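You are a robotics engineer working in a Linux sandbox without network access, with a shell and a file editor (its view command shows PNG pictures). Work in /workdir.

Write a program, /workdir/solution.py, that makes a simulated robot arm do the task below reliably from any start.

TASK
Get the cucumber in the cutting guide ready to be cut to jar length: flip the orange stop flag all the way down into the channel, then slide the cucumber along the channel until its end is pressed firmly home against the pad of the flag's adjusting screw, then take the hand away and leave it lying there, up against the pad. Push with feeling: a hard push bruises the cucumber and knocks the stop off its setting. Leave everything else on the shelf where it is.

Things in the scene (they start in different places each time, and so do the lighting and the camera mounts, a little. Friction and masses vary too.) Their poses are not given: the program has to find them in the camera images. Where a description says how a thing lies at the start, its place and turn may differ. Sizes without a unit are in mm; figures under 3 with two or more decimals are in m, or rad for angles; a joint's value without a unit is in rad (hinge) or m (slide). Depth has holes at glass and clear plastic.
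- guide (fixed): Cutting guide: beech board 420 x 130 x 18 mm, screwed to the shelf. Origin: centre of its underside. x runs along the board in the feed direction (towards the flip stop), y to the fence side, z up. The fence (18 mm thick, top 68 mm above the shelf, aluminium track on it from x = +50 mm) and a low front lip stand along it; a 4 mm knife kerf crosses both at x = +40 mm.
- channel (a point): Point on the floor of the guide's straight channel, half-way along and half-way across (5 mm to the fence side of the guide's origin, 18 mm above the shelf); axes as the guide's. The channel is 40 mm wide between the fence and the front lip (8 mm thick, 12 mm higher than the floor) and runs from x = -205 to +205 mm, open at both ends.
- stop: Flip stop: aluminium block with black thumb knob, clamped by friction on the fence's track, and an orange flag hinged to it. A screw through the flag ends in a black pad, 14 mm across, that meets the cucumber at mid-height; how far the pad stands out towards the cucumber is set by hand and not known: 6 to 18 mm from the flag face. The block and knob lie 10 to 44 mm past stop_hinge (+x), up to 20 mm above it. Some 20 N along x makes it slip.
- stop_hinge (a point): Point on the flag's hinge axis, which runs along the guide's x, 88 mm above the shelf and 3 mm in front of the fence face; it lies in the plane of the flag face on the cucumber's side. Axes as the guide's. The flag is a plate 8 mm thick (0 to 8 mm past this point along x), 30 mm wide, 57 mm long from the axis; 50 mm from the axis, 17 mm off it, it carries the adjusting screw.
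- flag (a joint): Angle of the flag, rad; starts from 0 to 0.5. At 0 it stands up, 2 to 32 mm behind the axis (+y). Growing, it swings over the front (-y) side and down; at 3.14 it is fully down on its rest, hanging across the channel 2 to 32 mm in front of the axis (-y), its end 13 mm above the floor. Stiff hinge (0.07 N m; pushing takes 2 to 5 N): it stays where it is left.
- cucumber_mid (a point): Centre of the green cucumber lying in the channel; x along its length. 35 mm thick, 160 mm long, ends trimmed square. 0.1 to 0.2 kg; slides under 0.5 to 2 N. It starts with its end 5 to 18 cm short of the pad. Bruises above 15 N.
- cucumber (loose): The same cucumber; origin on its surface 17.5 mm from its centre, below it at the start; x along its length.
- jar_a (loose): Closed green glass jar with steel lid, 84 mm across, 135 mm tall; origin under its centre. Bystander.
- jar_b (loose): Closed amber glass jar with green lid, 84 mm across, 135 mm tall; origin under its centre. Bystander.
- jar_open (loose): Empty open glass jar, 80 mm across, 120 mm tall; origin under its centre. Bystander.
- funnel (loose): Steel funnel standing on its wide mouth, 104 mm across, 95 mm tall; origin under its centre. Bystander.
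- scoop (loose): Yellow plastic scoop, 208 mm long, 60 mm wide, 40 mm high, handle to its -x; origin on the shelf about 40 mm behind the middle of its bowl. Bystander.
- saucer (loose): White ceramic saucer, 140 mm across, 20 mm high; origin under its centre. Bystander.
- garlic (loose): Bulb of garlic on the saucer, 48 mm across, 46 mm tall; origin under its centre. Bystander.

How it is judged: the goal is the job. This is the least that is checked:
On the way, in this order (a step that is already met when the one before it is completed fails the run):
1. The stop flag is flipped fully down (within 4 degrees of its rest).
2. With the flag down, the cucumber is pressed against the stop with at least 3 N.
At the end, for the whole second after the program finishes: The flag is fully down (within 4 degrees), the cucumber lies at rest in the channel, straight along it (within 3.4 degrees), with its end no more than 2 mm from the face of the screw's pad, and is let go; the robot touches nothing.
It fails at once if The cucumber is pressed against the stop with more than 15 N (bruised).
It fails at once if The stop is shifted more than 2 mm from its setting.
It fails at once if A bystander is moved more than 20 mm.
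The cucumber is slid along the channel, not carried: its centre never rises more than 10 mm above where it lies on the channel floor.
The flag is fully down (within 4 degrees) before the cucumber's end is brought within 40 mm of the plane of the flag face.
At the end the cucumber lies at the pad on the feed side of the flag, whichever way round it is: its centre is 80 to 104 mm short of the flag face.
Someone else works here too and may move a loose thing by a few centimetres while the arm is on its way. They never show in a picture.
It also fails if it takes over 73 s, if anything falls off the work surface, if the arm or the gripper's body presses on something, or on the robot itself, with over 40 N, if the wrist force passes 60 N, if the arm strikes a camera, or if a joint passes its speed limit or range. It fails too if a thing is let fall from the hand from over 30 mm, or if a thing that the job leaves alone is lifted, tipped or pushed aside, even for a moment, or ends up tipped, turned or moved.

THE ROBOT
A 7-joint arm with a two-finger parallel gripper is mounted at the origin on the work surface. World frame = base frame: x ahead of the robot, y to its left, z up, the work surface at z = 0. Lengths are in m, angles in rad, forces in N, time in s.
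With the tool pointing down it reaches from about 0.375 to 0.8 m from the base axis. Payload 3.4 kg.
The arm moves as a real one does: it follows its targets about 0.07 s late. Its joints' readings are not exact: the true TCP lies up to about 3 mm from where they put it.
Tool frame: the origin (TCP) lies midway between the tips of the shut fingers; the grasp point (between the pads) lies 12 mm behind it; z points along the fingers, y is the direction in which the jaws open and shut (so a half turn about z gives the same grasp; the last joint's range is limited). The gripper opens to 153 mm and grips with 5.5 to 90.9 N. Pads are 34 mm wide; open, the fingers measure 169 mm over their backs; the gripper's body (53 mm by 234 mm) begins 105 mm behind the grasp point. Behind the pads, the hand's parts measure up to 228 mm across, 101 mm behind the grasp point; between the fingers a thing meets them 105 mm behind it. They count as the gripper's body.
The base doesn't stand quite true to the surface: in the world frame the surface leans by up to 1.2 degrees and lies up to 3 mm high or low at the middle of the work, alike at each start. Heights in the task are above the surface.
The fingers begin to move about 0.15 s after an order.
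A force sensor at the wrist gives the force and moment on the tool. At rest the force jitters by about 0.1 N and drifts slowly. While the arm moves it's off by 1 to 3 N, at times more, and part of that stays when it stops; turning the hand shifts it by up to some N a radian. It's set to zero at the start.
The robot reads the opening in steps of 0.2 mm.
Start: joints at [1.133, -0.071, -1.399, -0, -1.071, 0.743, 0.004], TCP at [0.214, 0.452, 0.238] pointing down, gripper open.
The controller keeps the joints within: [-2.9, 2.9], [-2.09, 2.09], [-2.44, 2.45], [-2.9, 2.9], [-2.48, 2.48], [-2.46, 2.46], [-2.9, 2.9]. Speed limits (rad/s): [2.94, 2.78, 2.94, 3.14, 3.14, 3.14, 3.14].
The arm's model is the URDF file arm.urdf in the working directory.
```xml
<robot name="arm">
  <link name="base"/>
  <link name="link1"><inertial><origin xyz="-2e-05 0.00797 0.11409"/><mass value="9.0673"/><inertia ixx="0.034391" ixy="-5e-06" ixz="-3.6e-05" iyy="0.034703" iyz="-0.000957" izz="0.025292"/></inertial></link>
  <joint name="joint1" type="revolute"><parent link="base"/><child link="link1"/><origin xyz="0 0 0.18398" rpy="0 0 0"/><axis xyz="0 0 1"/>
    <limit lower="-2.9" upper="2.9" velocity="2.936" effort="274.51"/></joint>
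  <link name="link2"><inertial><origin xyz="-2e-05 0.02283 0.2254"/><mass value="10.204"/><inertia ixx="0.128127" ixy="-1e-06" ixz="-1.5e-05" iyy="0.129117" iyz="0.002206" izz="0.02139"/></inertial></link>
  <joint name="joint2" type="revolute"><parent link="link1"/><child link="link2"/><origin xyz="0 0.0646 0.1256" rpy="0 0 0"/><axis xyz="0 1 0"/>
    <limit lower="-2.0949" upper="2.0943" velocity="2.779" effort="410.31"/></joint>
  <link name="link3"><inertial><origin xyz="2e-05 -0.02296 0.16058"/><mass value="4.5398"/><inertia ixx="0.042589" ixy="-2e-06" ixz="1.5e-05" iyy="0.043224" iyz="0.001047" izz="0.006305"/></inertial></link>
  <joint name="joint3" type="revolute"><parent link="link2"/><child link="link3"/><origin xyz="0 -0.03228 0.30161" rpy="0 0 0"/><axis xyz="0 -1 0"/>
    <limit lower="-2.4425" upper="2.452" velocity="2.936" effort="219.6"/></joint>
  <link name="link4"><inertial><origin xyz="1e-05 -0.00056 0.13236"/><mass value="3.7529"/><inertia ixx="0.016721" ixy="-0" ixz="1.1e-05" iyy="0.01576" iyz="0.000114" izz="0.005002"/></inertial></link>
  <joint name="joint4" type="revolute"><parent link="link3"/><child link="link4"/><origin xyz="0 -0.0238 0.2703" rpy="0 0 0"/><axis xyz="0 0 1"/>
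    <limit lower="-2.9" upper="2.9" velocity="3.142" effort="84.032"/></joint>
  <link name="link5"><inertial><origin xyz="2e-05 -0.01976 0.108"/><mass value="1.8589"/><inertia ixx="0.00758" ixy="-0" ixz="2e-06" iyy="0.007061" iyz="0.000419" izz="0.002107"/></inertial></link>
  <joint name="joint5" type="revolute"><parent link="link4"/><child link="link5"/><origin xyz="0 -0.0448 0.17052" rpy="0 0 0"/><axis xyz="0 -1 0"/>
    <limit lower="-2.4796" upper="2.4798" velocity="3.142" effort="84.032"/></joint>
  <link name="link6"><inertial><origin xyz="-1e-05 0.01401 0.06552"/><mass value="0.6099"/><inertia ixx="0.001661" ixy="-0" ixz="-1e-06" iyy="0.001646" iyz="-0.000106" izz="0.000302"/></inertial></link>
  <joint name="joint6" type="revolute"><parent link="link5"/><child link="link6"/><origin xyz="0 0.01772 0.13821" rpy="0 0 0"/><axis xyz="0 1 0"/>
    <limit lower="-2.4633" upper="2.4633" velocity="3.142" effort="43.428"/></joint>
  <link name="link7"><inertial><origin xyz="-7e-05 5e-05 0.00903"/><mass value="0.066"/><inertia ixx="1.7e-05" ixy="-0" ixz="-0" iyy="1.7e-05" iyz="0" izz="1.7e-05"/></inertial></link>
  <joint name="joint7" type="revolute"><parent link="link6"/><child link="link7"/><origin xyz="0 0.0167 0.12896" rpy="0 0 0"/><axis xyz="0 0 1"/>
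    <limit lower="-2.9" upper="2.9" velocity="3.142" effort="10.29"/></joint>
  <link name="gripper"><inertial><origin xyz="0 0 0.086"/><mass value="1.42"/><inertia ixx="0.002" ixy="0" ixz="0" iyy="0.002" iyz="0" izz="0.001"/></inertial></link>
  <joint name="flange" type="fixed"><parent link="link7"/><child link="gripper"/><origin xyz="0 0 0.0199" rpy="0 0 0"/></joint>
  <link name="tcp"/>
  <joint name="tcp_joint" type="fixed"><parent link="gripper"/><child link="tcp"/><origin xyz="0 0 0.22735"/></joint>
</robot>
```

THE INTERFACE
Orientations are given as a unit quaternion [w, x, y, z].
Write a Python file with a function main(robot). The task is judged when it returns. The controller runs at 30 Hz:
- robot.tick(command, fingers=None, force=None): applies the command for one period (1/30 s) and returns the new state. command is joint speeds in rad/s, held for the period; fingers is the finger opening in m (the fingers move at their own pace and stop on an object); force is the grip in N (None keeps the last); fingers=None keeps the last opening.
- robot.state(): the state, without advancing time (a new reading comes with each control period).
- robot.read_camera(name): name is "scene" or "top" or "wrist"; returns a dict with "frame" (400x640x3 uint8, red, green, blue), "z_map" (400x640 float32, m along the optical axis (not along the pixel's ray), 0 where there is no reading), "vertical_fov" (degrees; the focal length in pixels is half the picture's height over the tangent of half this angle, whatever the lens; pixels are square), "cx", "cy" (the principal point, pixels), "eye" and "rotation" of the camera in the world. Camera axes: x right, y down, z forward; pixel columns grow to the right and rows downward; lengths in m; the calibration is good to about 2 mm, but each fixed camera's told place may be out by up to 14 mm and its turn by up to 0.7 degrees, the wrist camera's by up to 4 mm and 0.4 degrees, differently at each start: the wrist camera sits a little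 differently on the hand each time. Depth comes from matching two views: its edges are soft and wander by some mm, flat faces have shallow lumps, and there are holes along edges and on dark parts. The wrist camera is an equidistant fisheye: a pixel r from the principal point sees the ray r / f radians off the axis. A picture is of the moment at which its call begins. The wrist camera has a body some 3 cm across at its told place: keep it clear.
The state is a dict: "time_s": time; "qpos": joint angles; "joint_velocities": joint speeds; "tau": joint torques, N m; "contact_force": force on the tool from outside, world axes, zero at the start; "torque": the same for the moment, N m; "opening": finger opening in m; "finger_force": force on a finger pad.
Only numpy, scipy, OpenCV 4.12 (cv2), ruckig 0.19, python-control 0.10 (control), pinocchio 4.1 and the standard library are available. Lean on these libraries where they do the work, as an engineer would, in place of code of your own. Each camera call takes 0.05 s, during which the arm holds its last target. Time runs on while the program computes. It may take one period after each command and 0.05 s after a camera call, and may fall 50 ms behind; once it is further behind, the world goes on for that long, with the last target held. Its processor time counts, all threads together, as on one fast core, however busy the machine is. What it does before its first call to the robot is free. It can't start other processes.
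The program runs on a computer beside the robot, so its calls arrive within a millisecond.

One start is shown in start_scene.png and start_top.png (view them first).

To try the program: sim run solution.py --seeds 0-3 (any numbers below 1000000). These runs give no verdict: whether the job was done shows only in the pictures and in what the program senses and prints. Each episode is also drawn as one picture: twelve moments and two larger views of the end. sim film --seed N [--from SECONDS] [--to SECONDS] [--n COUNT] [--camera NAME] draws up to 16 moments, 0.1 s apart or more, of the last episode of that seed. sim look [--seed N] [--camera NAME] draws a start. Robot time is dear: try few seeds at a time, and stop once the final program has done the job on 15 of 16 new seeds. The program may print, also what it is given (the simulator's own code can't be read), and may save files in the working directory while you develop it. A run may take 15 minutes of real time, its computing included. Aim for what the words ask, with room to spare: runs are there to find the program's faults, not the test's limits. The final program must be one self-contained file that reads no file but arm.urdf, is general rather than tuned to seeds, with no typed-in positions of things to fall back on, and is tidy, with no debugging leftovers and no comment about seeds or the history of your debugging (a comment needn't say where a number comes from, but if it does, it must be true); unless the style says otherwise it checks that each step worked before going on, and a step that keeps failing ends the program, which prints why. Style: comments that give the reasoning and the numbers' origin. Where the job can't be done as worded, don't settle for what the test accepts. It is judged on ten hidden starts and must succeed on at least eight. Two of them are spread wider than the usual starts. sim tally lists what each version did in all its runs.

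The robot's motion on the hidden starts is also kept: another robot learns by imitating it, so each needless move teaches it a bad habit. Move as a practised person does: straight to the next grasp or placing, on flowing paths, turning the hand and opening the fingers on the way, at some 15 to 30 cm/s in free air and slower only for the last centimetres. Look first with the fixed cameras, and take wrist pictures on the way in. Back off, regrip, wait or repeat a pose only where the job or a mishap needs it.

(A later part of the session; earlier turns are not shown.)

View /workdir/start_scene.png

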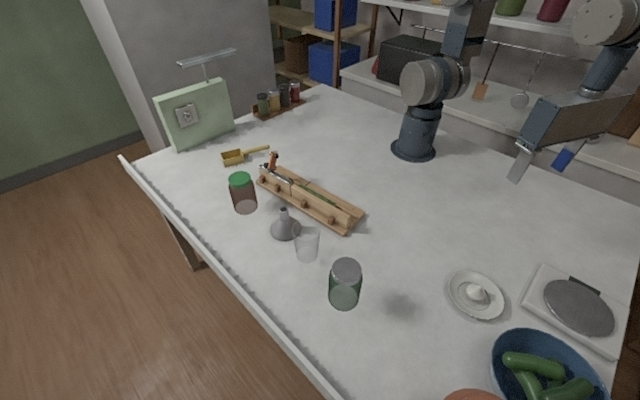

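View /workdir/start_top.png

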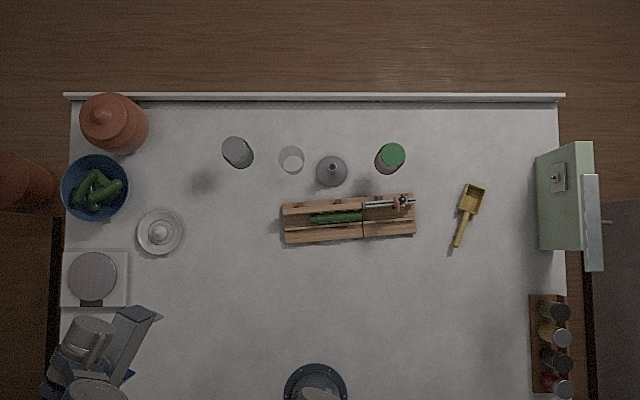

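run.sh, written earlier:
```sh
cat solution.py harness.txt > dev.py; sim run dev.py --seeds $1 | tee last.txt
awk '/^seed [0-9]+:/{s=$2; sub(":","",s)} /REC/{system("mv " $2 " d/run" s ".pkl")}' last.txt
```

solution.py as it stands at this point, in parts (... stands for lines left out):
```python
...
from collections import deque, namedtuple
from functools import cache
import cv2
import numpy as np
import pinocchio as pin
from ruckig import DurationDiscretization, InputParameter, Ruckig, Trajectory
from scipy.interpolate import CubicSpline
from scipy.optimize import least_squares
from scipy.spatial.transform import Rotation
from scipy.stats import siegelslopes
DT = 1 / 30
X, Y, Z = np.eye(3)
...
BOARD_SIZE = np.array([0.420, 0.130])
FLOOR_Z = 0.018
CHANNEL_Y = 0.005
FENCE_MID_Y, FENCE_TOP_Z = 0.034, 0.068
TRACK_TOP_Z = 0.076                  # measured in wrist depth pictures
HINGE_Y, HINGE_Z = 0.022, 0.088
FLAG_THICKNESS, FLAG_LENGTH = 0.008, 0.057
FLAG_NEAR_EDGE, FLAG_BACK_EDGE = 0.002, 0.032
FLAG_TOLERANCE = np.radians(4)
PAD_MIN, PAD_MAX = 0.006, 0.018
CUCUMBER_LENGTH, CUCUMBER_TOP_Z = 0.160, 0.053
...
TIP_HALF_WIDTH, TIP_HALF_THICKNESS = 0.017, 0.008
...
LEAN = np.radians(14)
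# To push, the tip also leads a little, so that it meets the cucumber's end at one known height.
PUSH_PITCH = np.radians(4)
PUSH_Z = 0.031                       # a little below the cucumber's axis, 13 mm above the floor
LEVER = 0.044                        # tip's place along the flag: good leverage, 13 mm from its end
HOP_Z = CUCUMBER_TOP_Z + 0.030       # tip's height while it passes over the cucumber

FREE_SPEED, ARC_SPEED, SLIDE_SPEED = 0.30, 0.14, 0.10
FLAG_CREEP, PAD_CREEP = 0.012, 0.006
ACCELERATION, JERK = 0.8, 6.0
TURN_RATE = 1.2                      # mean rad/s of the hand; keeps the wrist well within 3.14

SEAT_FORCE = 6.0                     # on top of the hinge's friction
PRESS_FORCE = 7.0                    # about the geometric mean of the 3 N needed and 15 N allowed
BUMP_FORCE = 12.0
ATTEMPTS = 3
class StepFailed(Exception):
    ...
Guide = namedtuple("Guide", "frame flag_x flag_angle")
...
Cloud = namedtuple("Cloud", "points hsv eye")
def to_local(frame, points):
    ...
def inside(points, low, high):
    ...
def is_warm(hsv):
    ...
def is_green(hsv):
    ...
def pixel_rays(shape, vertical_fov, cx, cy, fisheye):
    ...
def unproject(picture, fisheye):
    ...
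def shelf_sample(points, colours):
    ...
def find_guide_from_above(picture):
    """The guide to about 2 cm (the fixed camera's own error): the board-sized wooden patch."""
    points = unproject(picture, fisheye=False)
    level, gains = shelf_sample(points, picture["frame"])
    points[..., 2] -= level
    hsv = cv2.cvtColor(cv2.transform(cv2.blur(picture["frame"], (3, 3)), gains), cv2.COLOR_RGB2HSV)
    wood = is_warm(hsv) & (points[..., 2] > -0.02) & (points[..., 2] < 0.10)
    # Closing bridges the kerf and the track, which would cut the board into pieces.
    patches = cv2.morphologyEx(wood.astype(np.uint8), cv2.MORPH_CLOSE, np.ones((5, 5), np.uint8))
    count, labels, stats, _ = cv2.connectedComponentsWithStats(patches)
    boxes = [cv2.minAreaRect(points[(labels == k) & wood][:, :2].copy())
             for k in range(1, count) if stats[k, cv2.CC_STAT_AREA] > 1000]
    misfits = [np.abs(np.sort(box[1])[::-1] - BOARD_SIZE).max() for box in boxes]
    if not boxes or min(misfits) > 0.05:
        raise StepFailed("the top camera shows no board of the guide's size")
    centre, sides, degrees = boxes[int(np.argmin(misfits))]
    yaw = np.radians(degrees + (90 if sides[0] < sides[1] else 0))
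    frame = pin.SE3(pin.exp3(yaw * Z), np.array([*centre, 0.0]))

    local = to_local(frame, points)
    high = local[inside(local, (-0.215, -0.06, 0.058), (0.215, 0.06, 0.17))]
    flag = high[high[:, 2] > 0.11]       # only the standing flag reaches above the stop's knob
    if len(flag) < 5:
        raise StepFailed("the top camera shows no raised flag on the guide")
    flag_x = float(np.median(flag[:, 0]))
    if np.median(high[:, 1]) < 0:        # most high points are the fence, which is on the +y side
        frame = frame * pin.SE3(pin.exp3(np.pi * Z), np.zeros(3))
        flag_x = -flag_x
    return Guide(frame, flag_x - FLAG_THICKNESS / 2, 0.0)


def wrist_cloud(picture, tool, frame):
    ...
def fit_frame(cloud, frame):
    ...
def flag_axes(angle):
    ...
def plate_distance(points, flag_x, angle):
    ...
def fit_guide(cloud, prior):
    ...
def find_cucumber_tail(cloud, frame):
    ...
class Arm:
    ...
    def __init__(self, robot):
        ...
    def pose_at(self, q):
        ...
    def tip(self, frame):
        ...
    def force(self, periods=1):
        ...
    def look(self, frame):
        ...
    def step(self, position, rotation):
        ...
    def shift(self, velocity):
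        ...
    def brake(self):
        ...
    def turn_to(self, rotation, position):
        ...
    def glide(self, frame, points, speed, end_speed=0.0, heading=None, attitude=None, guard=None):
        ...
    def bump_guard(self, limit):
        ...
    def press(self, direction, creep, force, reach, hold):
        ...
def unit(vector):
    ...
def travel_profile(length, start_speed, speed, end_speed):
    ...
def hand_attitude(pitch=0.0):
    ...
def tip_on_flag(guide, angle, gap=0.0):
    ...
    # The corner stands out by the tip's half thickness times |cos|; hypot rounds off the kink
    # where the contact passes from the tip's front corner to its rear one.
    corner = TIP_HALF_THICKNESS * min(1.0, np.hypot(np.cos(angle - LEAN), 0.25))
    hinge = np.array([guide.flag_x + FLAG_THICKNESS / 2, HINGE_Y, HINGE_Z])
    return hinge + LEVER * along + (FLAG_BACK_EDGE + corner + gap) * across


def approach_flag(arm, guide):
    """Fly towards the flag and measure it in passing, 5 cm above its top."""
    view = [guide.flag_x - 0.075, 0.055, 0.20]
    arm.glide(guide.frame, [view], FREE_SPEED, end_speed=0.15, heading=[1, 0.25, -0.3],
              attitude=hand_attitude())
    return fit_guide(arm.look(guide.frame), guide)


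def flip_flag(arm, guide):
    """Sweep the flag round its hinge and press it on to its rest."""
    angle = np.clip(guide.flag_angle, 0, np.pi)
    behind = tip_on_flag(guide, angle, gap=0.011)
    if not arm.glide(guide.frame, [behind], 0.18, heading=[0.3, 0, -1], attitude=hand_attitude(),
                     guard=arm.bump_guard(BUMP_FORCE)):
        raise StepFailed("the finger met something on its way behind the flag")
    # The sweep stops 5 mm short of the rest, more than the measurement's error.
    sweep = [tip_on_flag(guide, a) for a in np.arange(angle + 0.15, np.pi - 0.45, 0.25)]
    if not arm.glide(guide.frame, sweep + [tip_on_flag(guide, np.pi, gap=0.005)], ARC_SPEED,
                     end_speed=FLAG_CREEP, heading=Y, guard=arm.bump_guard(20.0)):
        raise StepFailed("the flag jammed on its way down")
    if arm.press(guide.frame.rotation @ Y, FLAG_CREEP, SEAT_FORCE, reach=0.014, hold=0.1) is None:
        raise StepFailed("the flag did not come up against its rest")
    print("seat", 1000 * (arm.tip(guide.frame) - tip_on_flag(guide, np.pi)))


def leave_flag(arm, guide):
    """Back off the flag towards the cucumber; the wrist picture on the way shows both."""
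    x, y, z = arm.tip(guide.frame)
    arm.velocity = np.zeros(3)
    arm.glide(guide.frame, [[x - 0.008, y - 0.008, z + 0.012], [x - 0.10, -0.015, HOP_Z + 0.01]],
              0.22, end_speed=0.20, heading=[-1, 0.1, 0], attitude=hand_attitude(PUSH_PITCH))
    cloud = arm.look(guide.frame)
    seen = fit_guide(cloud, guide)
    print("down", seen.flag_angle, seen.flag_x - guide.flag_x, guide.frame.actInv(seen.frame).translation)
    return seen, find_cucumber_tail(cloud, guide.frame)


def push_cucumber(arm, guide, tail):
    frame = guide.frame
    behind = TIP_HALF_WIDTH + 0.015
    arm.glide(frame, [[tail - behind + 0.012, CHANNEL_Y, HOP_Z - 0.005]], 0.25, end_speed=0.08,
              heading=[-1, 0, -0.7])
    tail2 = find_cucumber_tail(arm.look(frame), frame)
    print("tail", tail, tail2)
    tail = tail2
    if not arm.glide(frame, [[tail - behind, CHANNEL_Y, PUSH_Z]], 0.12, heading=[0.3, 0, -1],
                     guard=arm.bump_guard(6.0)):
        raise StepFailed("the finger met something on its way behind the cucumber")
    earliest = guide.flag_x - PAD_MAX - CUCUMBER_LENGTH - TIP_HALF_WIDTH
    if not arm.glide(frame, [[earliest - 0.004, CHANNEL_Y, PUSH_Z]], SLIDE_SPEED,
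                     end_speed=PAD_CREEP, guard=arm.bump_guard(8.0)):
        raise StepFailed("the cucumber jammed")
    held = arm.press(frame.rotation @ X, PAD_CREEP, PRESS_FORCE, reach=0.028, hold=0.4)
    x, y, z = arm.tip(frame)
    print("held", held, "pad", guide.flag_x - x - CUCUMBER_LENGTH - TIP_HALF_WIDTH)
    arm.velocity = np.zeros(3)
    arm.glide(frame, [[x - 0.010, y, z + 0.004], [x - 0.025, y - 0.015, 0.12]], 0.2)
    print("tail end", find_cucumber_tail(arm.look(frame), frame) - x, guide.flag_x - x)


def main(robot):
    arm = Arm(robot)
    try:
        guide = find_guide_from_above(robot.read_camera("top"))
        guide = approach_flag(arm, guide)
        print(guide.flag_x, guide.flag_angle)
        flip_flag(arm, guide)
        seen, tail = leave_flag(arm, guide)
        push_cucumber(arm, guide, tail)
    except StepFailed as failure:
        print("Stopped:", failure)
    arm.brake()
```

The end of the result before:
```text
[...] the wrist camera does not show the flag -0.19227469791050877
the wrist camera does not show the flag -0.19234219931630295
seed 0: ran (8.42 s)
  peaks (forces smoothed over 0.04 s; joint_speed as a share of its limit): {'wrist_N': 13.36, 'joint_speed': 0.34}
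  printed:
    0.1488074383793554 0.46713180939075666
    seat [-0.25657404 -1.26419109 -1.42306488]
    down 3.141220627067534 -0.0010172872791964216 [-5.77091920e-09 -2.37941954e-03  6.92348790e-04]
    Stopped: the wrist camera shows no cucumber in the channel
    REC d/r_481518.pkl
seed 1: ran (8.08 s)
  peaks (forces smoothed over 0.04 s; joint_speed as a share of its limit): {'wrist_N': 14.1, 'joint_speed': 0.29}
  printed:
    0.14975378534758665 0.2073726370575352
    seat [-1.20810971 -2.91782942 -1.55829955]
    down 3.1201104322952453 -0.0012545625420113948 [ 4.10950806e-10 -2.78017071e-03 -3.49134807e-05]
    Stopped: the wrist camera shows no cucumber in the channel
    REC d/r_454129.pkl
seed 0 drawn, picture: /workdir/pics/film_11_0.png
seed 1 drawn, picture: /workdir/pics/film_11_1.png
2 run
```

```bash
cd /workdir; cat > pl.py <<'E'
import pickle,sys,numpy as np,cv2, matplotlib.pyplot as plt, explore as E, solution as S, pinocchio as pin
seeds=sys.argv[1:]
fig,ax=plt.subplots(3,len(seeds),figsize=(10*len(seeds),12),squeeze=False); rows=[]
for i,s in enumerate(seeds):
    r=pickle.load(open(f'd/run{s}.pkl','rb'));g=S.find_guide_from_above(r['pics'][0][1])
    n,c,st=r['pics'][1];p,R=E.fk(st['qpos']);g=S.fit_guide(S.wrist_cloud(c,pin.SE3(R,p),g.frame),g)
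    t=np.array([x['time_s'] for _,x in r['ticks']]);P=np.array([g.frame.actInv(E.fk(x['qpos'])[0]) for _,x in r['ticks']]);F=np.array([x['contact_force'] for _,x in r['ticks']])@g.frame.rotation
    ax[0,i].plot(t,F,'.-',ms=3);ax[0,i].legend('xyz');ax[1,i].plot(t[1:],np.linalg.norm(np.diff(P,axis=0),axis=1)/np.diff(t),'.-')
    ax[2,i].plot(P[:,0],P[:,2],'.-',ms=3);ax[2,i].plot(P[:,1]+.3,P[:,2],'.-',ms=3);ax[2,i].set_aspect('equal');ax[2,i].set_xlim(-.3,.42)
    ims=[c['frame'][:300,140:500,::-1] for n,c,_ in r['pics'][1:6]];ims+=[ims[0]*0]*(5-len(ims));rows.append(np.hstack(ims))
for a in ax.flat:a.grid()
plt.tight_layout();plt.savefig('m.png',dpi=1900/10/max(2,len(seeds)));cv2.imwrite('w.png',np.vstack(rows))
E
python3 pl.py 0 1
```

View /workdir/m.png

View /workdir/w.png

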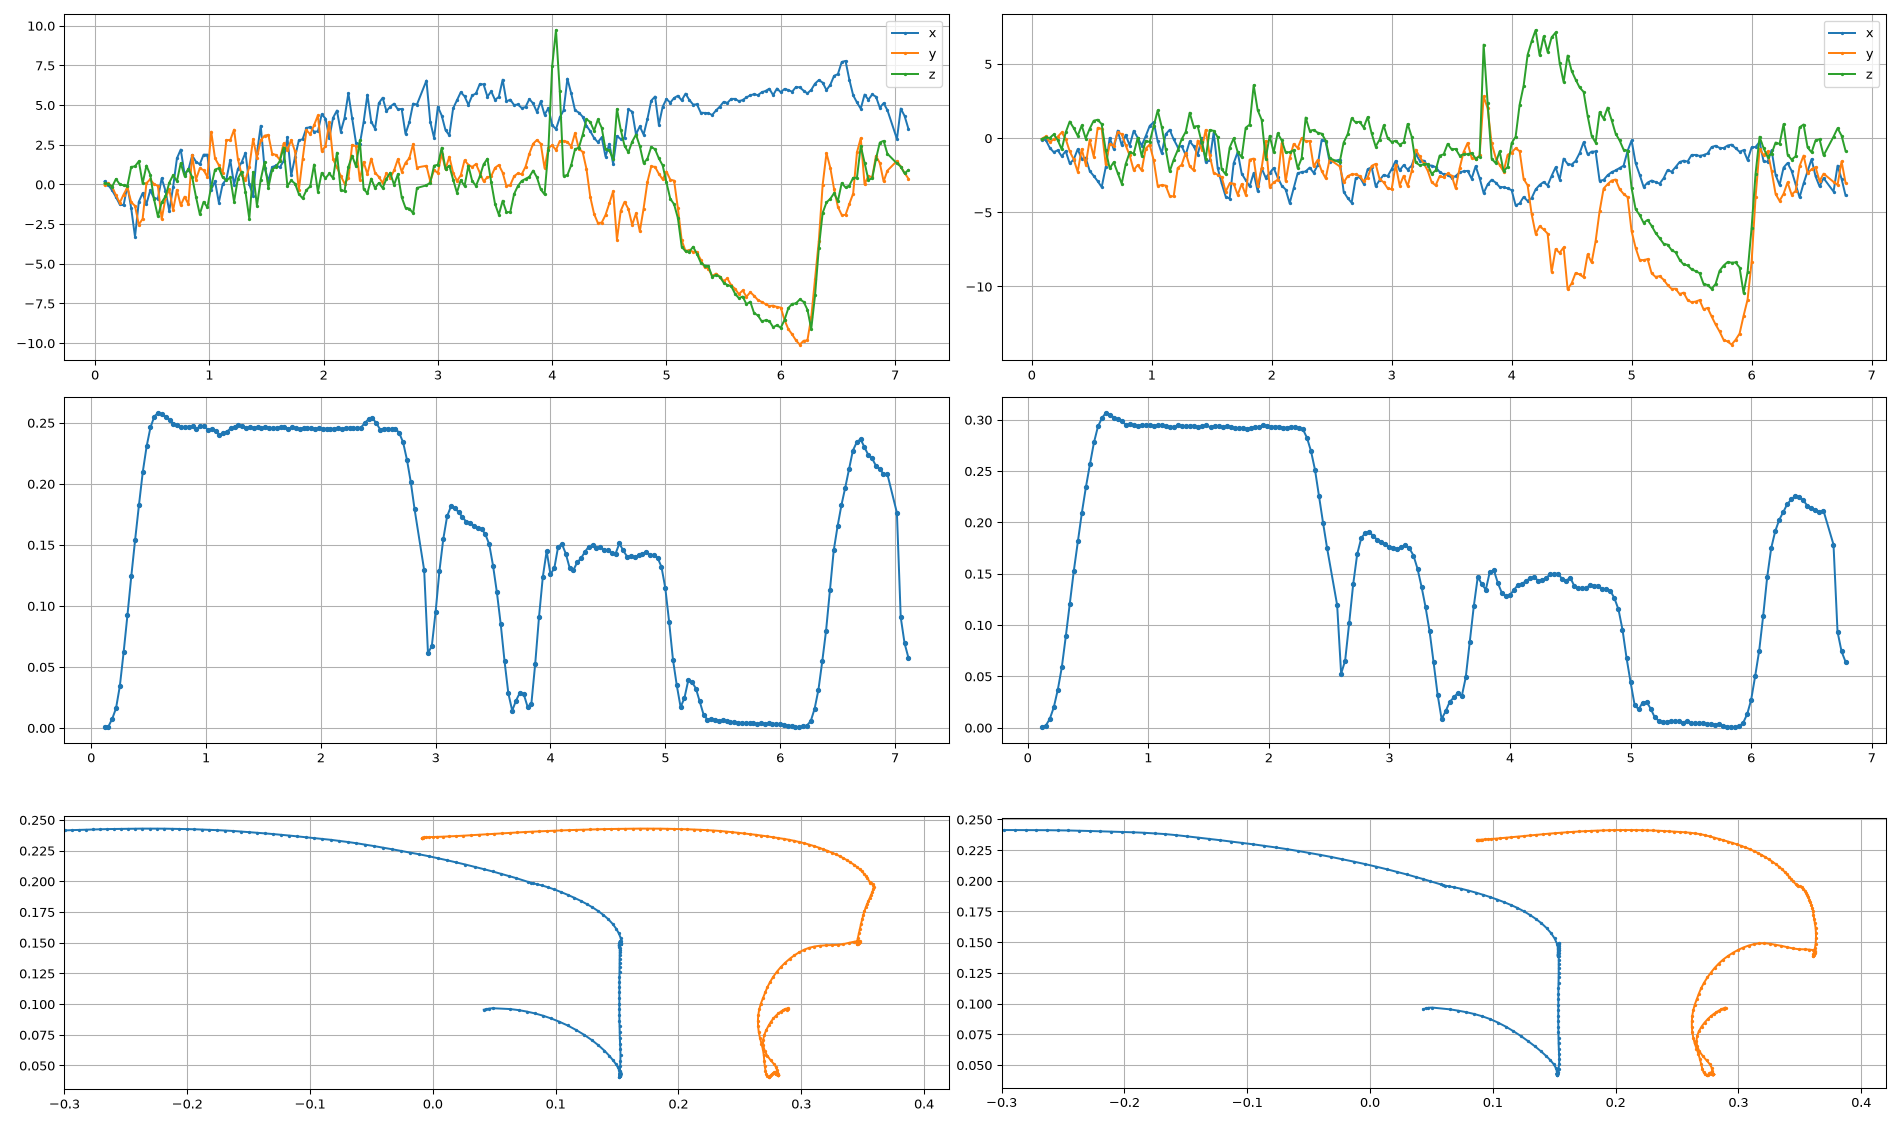

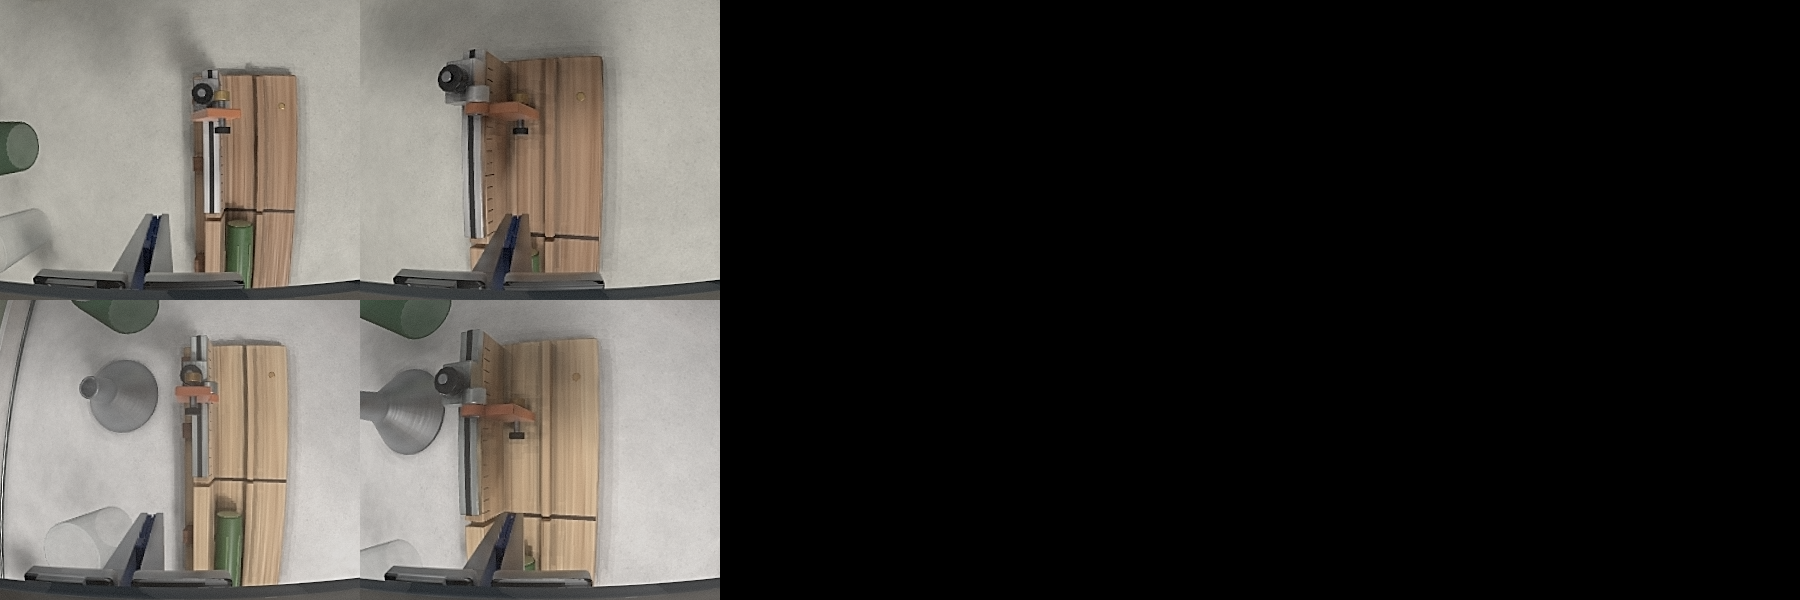

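```bash
cd /workdir; cat > ed4.py <<'E'
s=open('solution.py').read()
s=s.replace('''    return Guide(frame, flag_x - FLAG_THICKNESS / 2, 0.0)
''','''        local = to_local(frame, points)
    cucumber = local[inside(local, (-0.30, -0.02, 0.03), (flag_x, 0.03, 0.07)) & is_green(hsv)]
    if len(cucumber) < 50:
        raise StepFailed("the top camera shows no cucumber in the channel")
    head = np.mean(np.percentile(cucumber[:, 0], [5, 95])) + CUCUMBER_LENGTH / 2
    flag_x -= FLAG_THICKNESS / 2
    return Guide(frame, flag_x, 0.0), flag_x - head
''')
s=s.replace('''    """The guide to about 2 cm (the fixed camera's own error): the board-sized wooden patch."""''','''    """The guide, and the gap from the cucumber to the flag.

    The guide is the board-sized wooden patch. Its place is only good to 2 cm, the fixed camera's
    own error, which cancels in the gap.
    """''')
a=s.index('def approach_flag')
s=s[:a]+'''def approach_flag(arm, guide):
    """Fly towards the flag and measure it in passing, 5 cm above its top."""
    view = [guide.flag_x - 0.075, 0.050, 0.20]
    arm.glide(guide.frame, [view], FREE_SPEED, end_speed=0.15, heading=[1, 0.15, -0.3],
              attitude=hand_attitude())
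    return fit_guide(arm.look(guide.frame), guide)


def flip_flag(arm, guide):
    """Sweep the flag round its hinge and press it on to its rest."""
    frame, angle = guide.frame, np.clip(guide.flag_angle, 0, np.pi)
    behind = tip_on_flag(guide, angle, gap=0.011)
    # The back edge of a flag that is already half-way down faces the front: come from above.
    over = [[behind[0], behind[1], 0.17]] if angle > np.pi / 2 else []
    if not arm.glide(frame, over + [behind], 0.18, heading=[0.3, 0, -1],
                     guard=arm.bump_guard(BUMP_FORCE)):
        raise StepFailed("the finger met something on its way behind the flag")

    # The last 7 mm, more than the measurement's error, are left to feel. They are along the way
    # the edge itself moves: pushing level would rub the rubber tip up the edge, and with the edge
    # 32 mm off the axis that friction nearly locks the flag.
    home = tip_on_flag(guide, np.pi)
    tangent = unit([0, LEVER, -FLAG_BACK_EDGE])
    sweep = [tip_on_flag(guide, a) for a in np.arange(angle + 0.15, np.pi - 0.35, 0.25)]
    if not arm.glide(frame, sweep + [home - 0.007 * tangent], ARC_SPEED, end_speed=FLAG_CREEP,
                     heading=tangent, guard=arm.bump_guard(2 * BUMP_FORCE)):
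        raise StepFailed("the flag jammed on its way down")
    if arm.press(frame.rotation @ tangent, FLAG_CREEP, SEAT_FORCE, reach=0.016, hold=0.1) is None:
        raise StepFailed("the flag did not come up against its rest")
    print("seat", 1000 * (arm.tip(guide.frame) - home))


def leave_flag(arm, guide):
    """Set off towards the cucumber, and check in passing that the flag is down."""
    x, y, z = arm.tip(guide.frame)
    arm.glide(guide.frame, [[x - 0.008, y - 0.008, z + 0.012], [x - 0.085, -0.015, HOP_Z]],
              0.2, end_speed=0.2, heading=[-1, 0.1, 0.1], attitude=hand_attitude(PUSH_PITCH))
    seen = fit_guide(arm.look(guide.frame), guide)
    print("down", seen.flag_angle, seen.flag_x - guide.flag_x, guide.frame.actInv(seen.frame).translation)
    if seen.flag_angle < np.pi - FLAG_TOLERANCE:
        raise StepFailed(f"the flag is {np.degrees(np.pi - seen.flag_angle):.0f} degrees short")


def approach_cucumber(arm, guide, gap):
    """Fly back over the cucumber and measure it in passing, in case someone has moved it.

    The camera sees from 2 to 16 cm ahead of the fingertip, so with the cucumber's head expected
    9 cm ahead, a shift of several centimetres either way leaves it in view.
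    """
    view = [guide.flag_x - gap - 0.09, CHANNEL_Y - 0.005, HOP_Z + 0.005]
    arm.glide(guide.frame, [view], 0.25, end_speed=0.2, heading=-X,
              attitude=hand_attitude(PUSH_PITCH))
    return find_cucumber_tail(arm.look(guide.frame), guide.frame)


def push_cucumber(arm, guide, tail):
    """Turn down behind the cucumber, slide it to the pad and press it home."""
    frame = guide.frame
    touch = tail - TIP_HALF_WIDTH
    # The fingertip's x when the cucumber meets the flag's face; the pad stops it sooner.
    at_flag = guide.flag_x - CUCUMBER_LENGTH - TIP_HALF_WIDTH
    # Sliding ends 5 mm, more than the measurement's error, before the longest pad could be met.
    creep_from = at_flag - PAD_MAX - 0.005
    start = min(touch - 0.005, creep_from - 0.010)
    arm.glide(frame, [[start, CHANNEL_Y, HOP_Z - 0.005]], 0.2, end_speed=0.12,
              heading=[-1, 0, -0.6])
    if not arm.glide(frame, [[start - 0.016, CHANNEL_Y, 0.052], [start, CHANNEL_Y, PUSH_Z]], 0.12,
                     end_speed=0.05, heading=X, guard=arm.bump_guard(BUMP_FORCE / 2)):
        raise StepFailed("the finger met something on its way behind the cucumber")
    if not arm.glide(frame, [[creep_from, CHANNEL_Y, PUSH_Z]], SLIDE_SPEED, end_speed=PAD_CREEP,
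                     heading=X, guard=arm.bump_guard(BUMP_FORCE)):
        raise StepFailed("the cucumber jammed in the channel")
    held = arm.press(frame.rotation @ X, PAD_CREEP, PRESS_FORCE, reach=0.028, hold=0.4)
    x, y, z = arm.tip(frame)
    print("held", held, "pad", at_flag - x)
    arm.glide(frame, [[x - 0.010, y, z + 0.004], [x - 0.025, y - 0.015, 0.12]], 0.2)
    print("tail end", find_cucumber_tail(arm.look(frame), frame) - x, guide.flag_x - x)


def main(robot):
    arm = Arm(robot)
    try:
        guide, gap = find_guide_from_above(robot.read_camera("top"))
        guide = approach_flag(arm, guide)
        print(guide.flag_x, guide.flag_angle, gap)
        flip_flag(arm, guide)
        leave_flag(arm, guide)
        tail = approach_cucumber(arm, guide, gap)
        print("gap", guide.flag_x - tail - 0.16)
        push_cucumber(arm, guide, tail)
    except StepFailed as failure:
        print("Stopped:", failure)
        arm.brake()
'''
s=s.replace("0.30, 0.14, 0.10","0.30, 0.12, 0.10").replace("0.8, 6.0","0.6, 4.0")
open('solution.py','w').write(s)
E
python3 ed4.py; sed -i "s/find_guide_from_above(r\['pics'\]\[0\]\[1\])/&[0]/" pl.py;  bash run.sh 2-3; python3 pl.py 2 3
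```

View /workdir/m.png

View /workdir/w.png

```text
seed 2: ran (17.08 s)
  peaks (forces smoothed over 0.04 s; joint_speed as a share of its limit): {'wrist_N': 12.89, 'joint_speed': 0.28}
  printed:
    0.13957313057092266 0.37327293510672743 0.17197833385691047
    seat [-0.75060663  0.05212962 -3.65361302]
    down 3.173379264500985 -0.001016202103721081 [ 3.54803598e-10 -1.21188577e-03 -2.63206420e-04]
    gap 0.17232179306535592
    held 6.0237880247002815 pad 0.005610892784857782
    tail end 0.013312871346473288 0.1826108927848578
    REC d/r_472582.pkl
seed 3: ran (15.65 s)
  peaks (forces smoothed over 0.04 s; joint_speed as a share of its limit): {'wrist_N': 11.8, 'joint_speed': 0.25}
  printed:
    0.10543923023641577 0.21983027525374027 0.14328778235614298
    seat [-0.68836733  1.03077135 -3.22049569]
    down 3.188659535397882 -0.0004015886983846917 [-4.19100379e-10 -9.87635808e-04  9.31271423e-04]
    gap 0.14197221378326644
    held 6.21717345700332 pad 0.011599425254172596
    tail end 0.016119345928803264 0.18859942525417261
    REC d/r_484680.pkl
seed 2 drawn, picture: /workdir/pics/film_13_2.png
seed 3 drawn, picture: /workdir/pics/film_13_3.png
2 run
```

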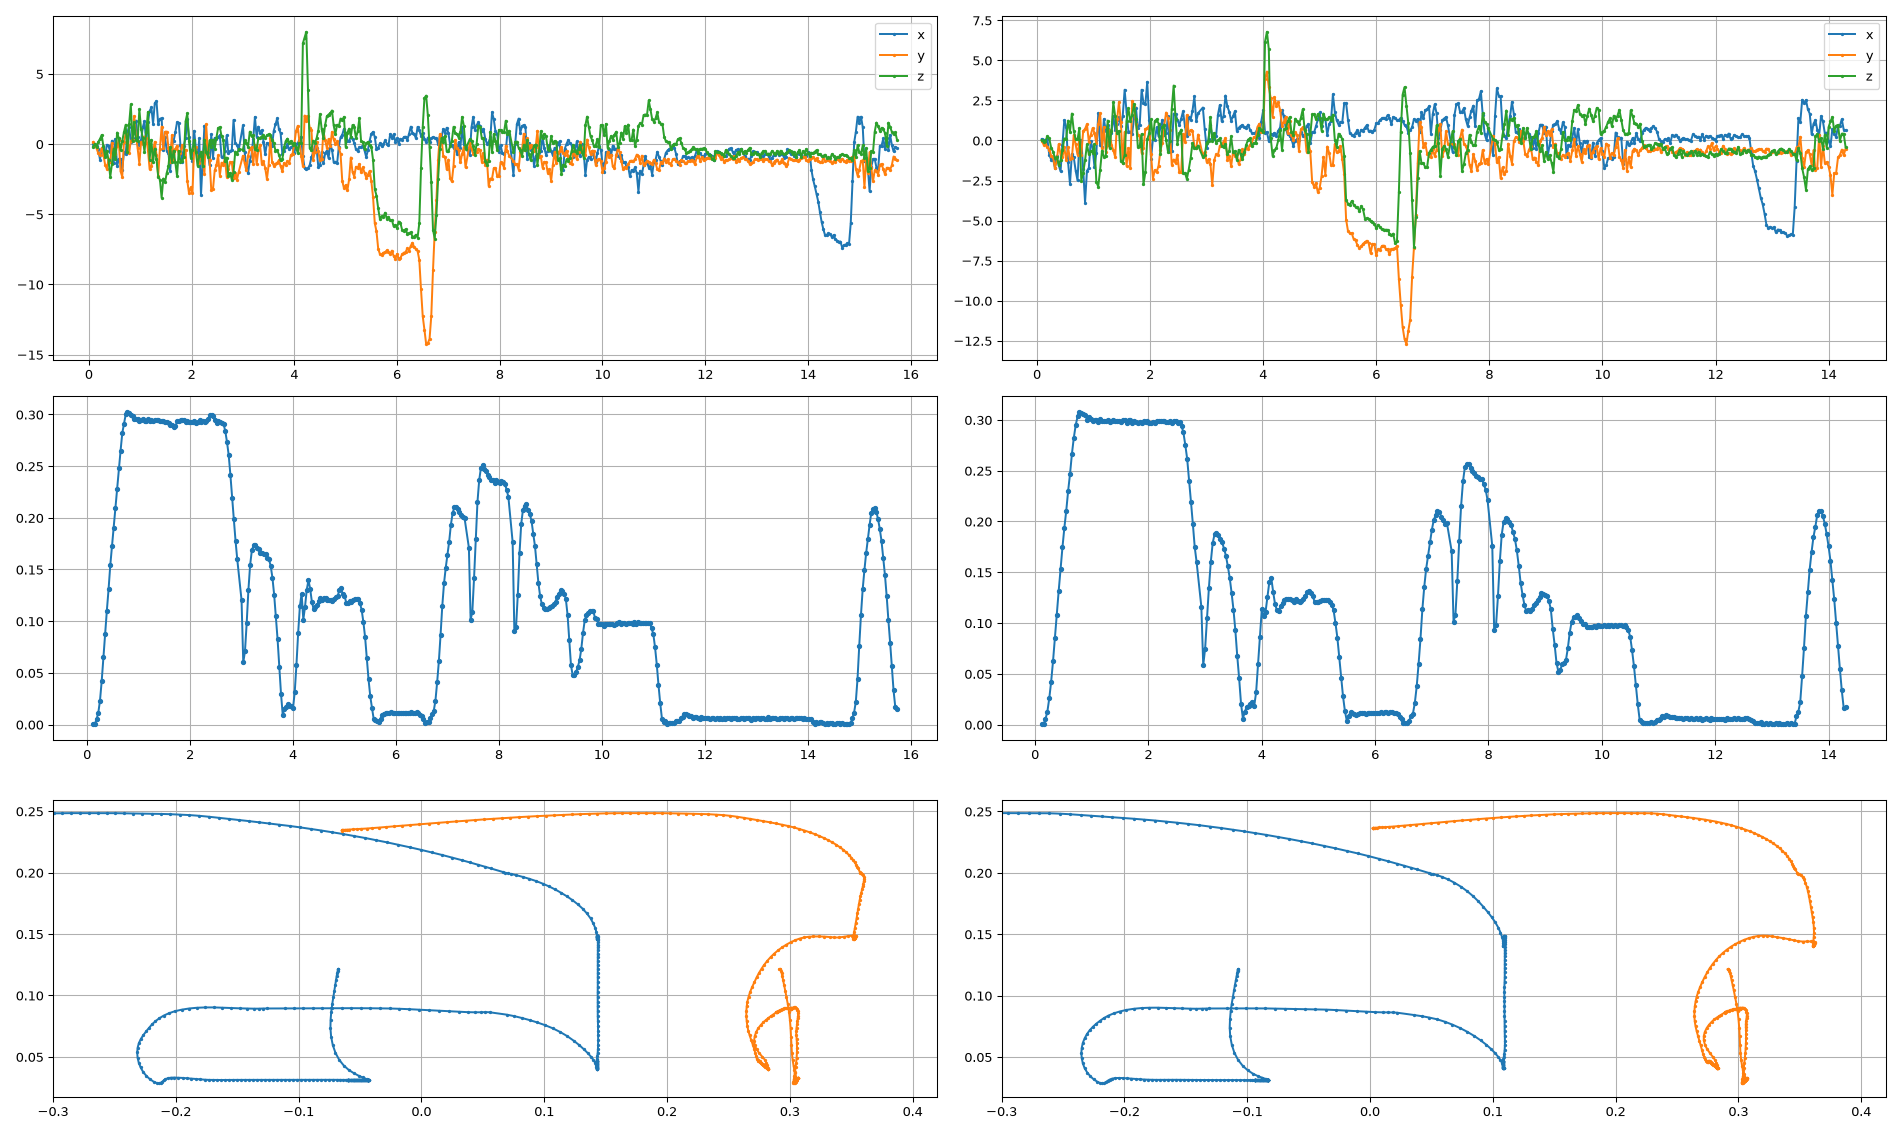

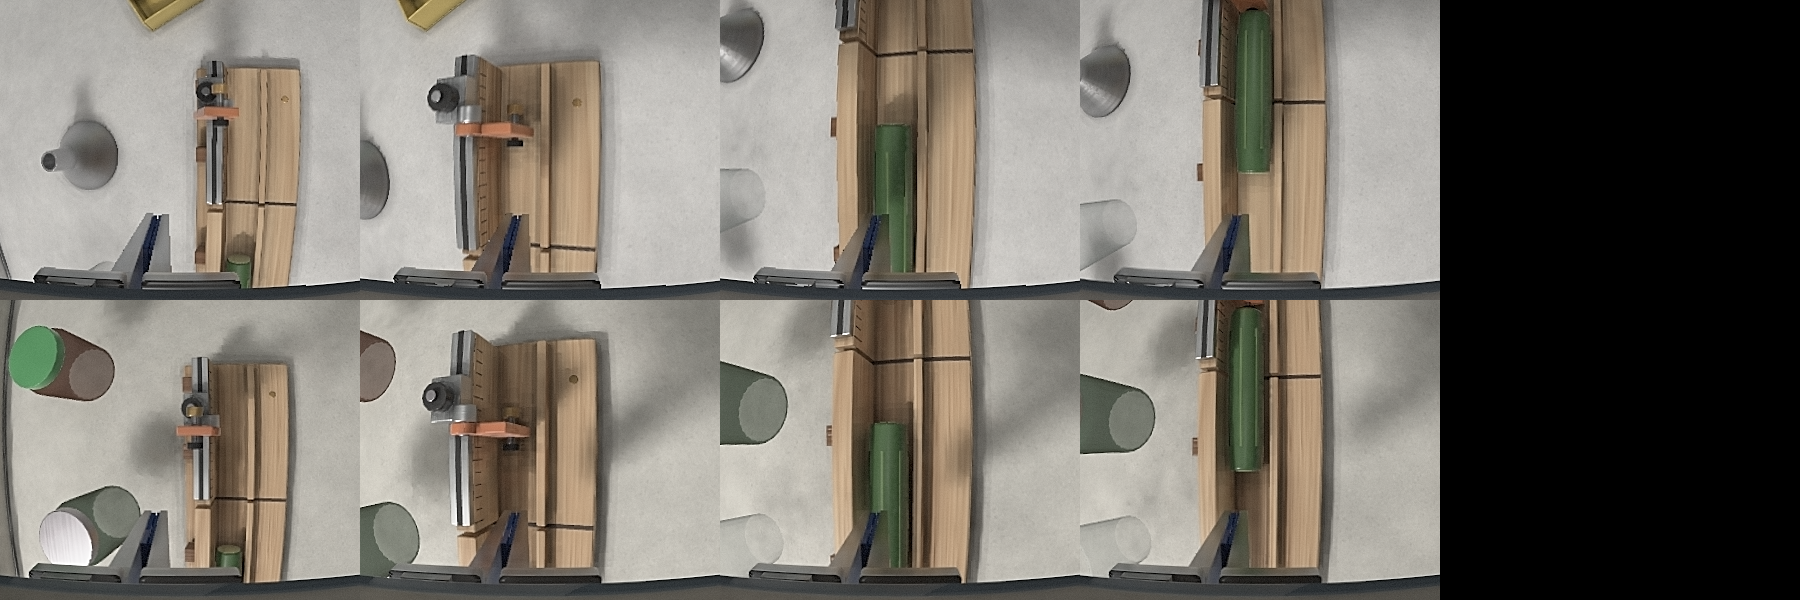

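```bash
cd /workdir; cat > t3.py <<'E'
import pickle,numpy as np, solution as S, pinocchio as pin, explore as E
np.set_printoptions(precision=2,suppress=True,linewidth=150)
for s in range(6):
    d=pickle.load(open(f'd/s{s}.pkl','rb'));g,gap=S.find_guide_from_above(d['top'])
    L=S.to_local(g.frame,S.unproject(d['top'],False));m=(L[...,2]>.11)&(L[...,2]<.16)&(L[...,1]>.06)&(abs(L[...,0])<.3)&(L[...,1]<.4)
    c=d['wrist'];p,R=E.fk(d['state']['qpos']);T=S.to_local(pin.SE3(R,p),S.unproject(c,True))
    b=T[S.inside(T,(-.04,-.05,-.17),(-.01,.05,-.14))]
    print(s,'jar y',np.percentile(L[m][:,1],1),'gap',gap,'body x',np.median(b[:,0])*1000)
for s in range(4):
    r=pickle.load(open(f'd/run{s}.pkl','rb'))
    for n,c,st in r['pics'][1:]:
        p,R=E.fk(st['qpos']);T=S.to_local(pin.SE3(R,p),S.unproject(c,True))*1000
        f=T[S.inside(T,(-25,-20,-60),(-5,20,-20))];print(s,np.median(f[:,0]).round(2),np.percentile(f[:,1],[10,90]).mean().round(2),end=' | ')
    print()
r=pickle.load(open('d/run3.pkl','rb'));g=S.find_guide_from_above(r['pics'][0][1])[0];q=r['pics'][0][2]['qpos'].copy()
for c,st in r['ticks']:
    q=q+c/30
    if 10.3<st['time_s']<11.3 or 12.5<st['time_s']<13.6: print(round(st['time_s'],2),g.frame.actInv(E.fk(q)[0])*1000,g.frame.actInv(E.fk(st['qpos'])[0])*1000,st['contact_force']@g.frame.rotation)
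E
python3 t3.py
```

```text
0 jar y 0.22892943 gap 0.1208807619139552 body x -23.721682
1 jar y 0.10719598 gap 0.1309546295404434 body x -24.610086
2 jar y 0.19497643 gap 0.17332089169323445 body x -23.11943
3 jar y 0.14113685 gap 0.1423604225590825 body x -25.947292
4 jar y 0.12574664 gap 0.16514214508607983 body x -26.873644
5 jar y 0.17701478 gap 0.15189400947093962 body x -28.425125
0 -13.57 -0.68 | 0 -13.6 -0.65 | 
1 -14.54 2.53 | 1 -14.46 2.54 | 
2 -13.03 -0.54 | 2 -13.12 -0.56 | 2 -13.18 -0.28 | 2 -12.96 -0.49 | 
3 -15.83 0.61 | 3 -15.77 0.26 | 3 -15.8 0.14 | 3 -15.7 0.2 | 
10.33 [-109.69    3.83   31.75] [-115.43    3.78   31.99] [ 0.21 -1.21  1.28]
10.37 [-106.47    3.9    31.72] [-112.19    3.87   31.96] [-1.4  -1.75  0.62]
10.4 [-103.41    3.97   31.68] [-108.94    3.94   31.92] [-1.13 -0.62  0.42]
10.43 [-100.66    4.04   31.65] [-105.73    3.96   31.88] [-0.02 -1.9   0.4 ]
10.47 [-98.37   4.09  31.63] [-102.64    3.98   31.81] [-0.28 -1.07  0.46]
10.5 [-96.67   4.13  31.61] [-99.75   4.    31.78] [-0.09 -1.71  1.85]
10.53 [-95.55   4.15  31.59] [-97.32   3.99  31.73] [ 0.19 -0.67  1.51]
10.57 [-94.88   4.17  31.59] [-95.4    4.02  31.71] [-0.13 -0.53  1.06]
10.6 [-94.51   4.18  31.58] [-94.11   4.01  31.67] [ 0.49 -0.62  1.04]
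10.63 [-94.29   4.18  31.58] [-93.43   4.02  31.68] [ 0.09 -0.9   0.83]
10.67 [-94.09   4.19  31.58] [-93.27   4.06  31.7 ] [-0.   -0.62  1.04]
10.7 [-93.89   4.19  31.58] [-93.35   4.02  31.65] [ 0.45 -0.45 -0.02]
10.73 [-93.69   4.2   31.57] [-93.34   3.98  31.62] [ 0.67 -0.28 -0.42]
10.77 [-93.49   4.2   31.57] [-93.39   3.98  31.62] [ 0.8  -0.47 -0.35]
10.8 [-93.29   4.21  31.57] [-93.4    3.94  31.6 ] [ 0.7  -0.61 -0.32]
10.83 [-93.09   4.21  31.57] [-93.47   3.95  31.61] [ 0.59 -0.66 -0.28]
10.87 [-92.89   4.21  31.56] [-93.56   3.97  31.6 ] [ 0.77 -0.58 -0.56]
10.9 [-92.69   4.22  31.56] [-93.54   3.93  31.56] [ 0.9  -0.59 -0.43]
10.93 [-92.49   4.22  31.56] [-93.46   3.95  31.59] [ 0.76 -0.49 -0.18]
10.97 [-92.29   4.23  31.56] [-93.29   3.96  31.57] [ 0.55 -0.53 -0.21]
11.0 [-92.09   4.23  31.55] [-93.15   3.97  31.58] [ 0.09 -0.25 -0.27]
11.03 [-91.91   4.24  31.55] [-92.97   4.02  31.58] [-0.05 -0.73 -0.21]
11.07 [-91.73   4.24  31.55] [-92.68   4.06  31.58] [-0.12 -0.53 -0.52]
11.1 [-91.55   4.24  31.55] [-92.44   4.08  31.56] [ 0.09 -0.43 -0.44]
11.13 [-91.36   4.25  31.55] [-92.12   4.09  31.57] [ 0.05 -0.33 -0.83]
11.17 [-91.18   4.25  31.54] [-91.83   4.11  31.59] [ 0.13 -0.55 -0.8 ]
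11.2 [-91.     4.26  31.54] [-91.57   4.15  31.6 ] [-0.15 -0.47 -0.53]
11.23 [-90.82   4.26  31.54] [-91.31   4.14  31.57] [ 0.34 -0.73 -0.43]
11.27 [-90.63   4.27  31.54] [-91.06   4.2   31.63] [ 0.26 -0.79 -0.94]
12.53 [-83.49   4.43  31.46] [-83.79   4.44  31.63] [ 0.27 -0.7  -0.72]
12.57 [-83.3    4.43  31.46] [-83.57   4.5   31.68] [ 0.27 -0.57 -0.64]
12.6 [-83.11   4.44  31.45] [-83.4    4.51  31.69] [ 0.16 -0.57 -0.66]
12.63 [-82.93   4.44  31.45] [-83.26   4.55  31.71] [-0.77 -0.49 -0.91]
12.67 [-82.77   4.45  31.45] [-83.16   4.59  31.76] [-1.6  -0.67 -0.87]
12.7 [-82.63   4.45  31.45] [-83.17   4.63  31.78] [-1.92 -0.7  -1.04]
12.73 [-82.5    4.45  31.45] [-83.1    4.65  31.79] [-2.44 -0.62 -1.05]
12.77 [-82.39   4.45  31.45] [-83.05   4.68  31.8 ] [-3.   -0.59 -0.98]
12.8 [-82.29   4.46  31.44] [-83.     4.65  31.77] [-3.58 -0.61 -1.06]
12.83 [-82.21   4.46  31.44] [-82.97   4.66  31.76] [-3.97 -0.74 -0.99]
12.87 [-82.15   4.46  31.44] [-82.94   4.66  31.76] [-4.55 -0.8  -0.96]
12.9 [-82.09   4.46  31.44] [-82.91   4.66  31.73] [-5.25 -0.62 -0.96]
12.93 [-82.06   4.46  31.44] [-82.89   4.67  31.72] [-5.46 -0.64 -0.83]
12.97 [-82.04   4.46  31.44] [-82.92   4.67  31.68] [-5.38 -0.93 -0.78]
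13.0 [-82.01   4.46  31.44] [-82.9    4.67  31.69] [-5.45 -0.83 -0.6 ]
13.03 [-81.98   4.46  31.44] [-82.9    4.66  31.68] [-5.41 -0.79 -0.56]
13.07 [-81.96   4.46  31.44] [-82.9    4.69  31.72] [-5.73 -0.93 -0.81]
13.1 [-81.94   4.46  31.44] [-82.87   4.69  31.73] [-5.55 -0.92 -0.64]
13.13 [-81.91   4.46  31.44] [-82.89   4.66  31.69] [-5.57 -0.84 -0.5 ]
13.17 [-81.89   4.47  31.44] [-82.87   4.69  31.7 ] [-5.7  -0.93 -0.45]
13.2 [-81.87   4.47  31.44] [-82.88   4.7   31.72] [-5.71 -0.87 -0.53]
13.23 [-81.86   4.47  31.44] [-82.86   4.68  31.7 ] [-5.76 -0.86 -0.64]
13.27 [-81.84   4.47  31.44] [-82.89   4.7   31.72] [-5.94 -0.81 -0.68]
13.3 [-81.88   4.47  31.45] [-82.88   4.68  31.7 ] [-5.92 -0.79 -0.46]
13.33 [-82.06   4.47  31.51] [-82.87   4.71  31.73] [-5.84 -1.02 -0.63]
13.37 [-82.52   4.47  31.67] [-82.89   4.71  31.73] [-5.89 -0.93 -0.77]
13.4 [-83.4    4.48  31.98] [-82.87   4.71  31.73] [-4.15 -0.92 -0.8 ]
13.43 [-84.83   4.49  32.48] [-83.13   4.77  31.79] [-1.28 -0.44 -1.24]
13.47 [-86.88   4.49  33.22] [-83.43   4.98  32.  ] [ 1.4  -0.37 -0.49]
13.5 [-89.53   4.49  34.28] [-84.07   5.1   32.32] [ 1.16  0.26 -0.79]
13.53 [-92.72   4.43  35.76] [-85.54   4.95  32.9 ] [ 2.54 -1.04 -1.79]
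13.57 [-96.29   4.26  37.94] [-87.89   4.5   33.72] [ 2.32 -1.58 -2.35]
```

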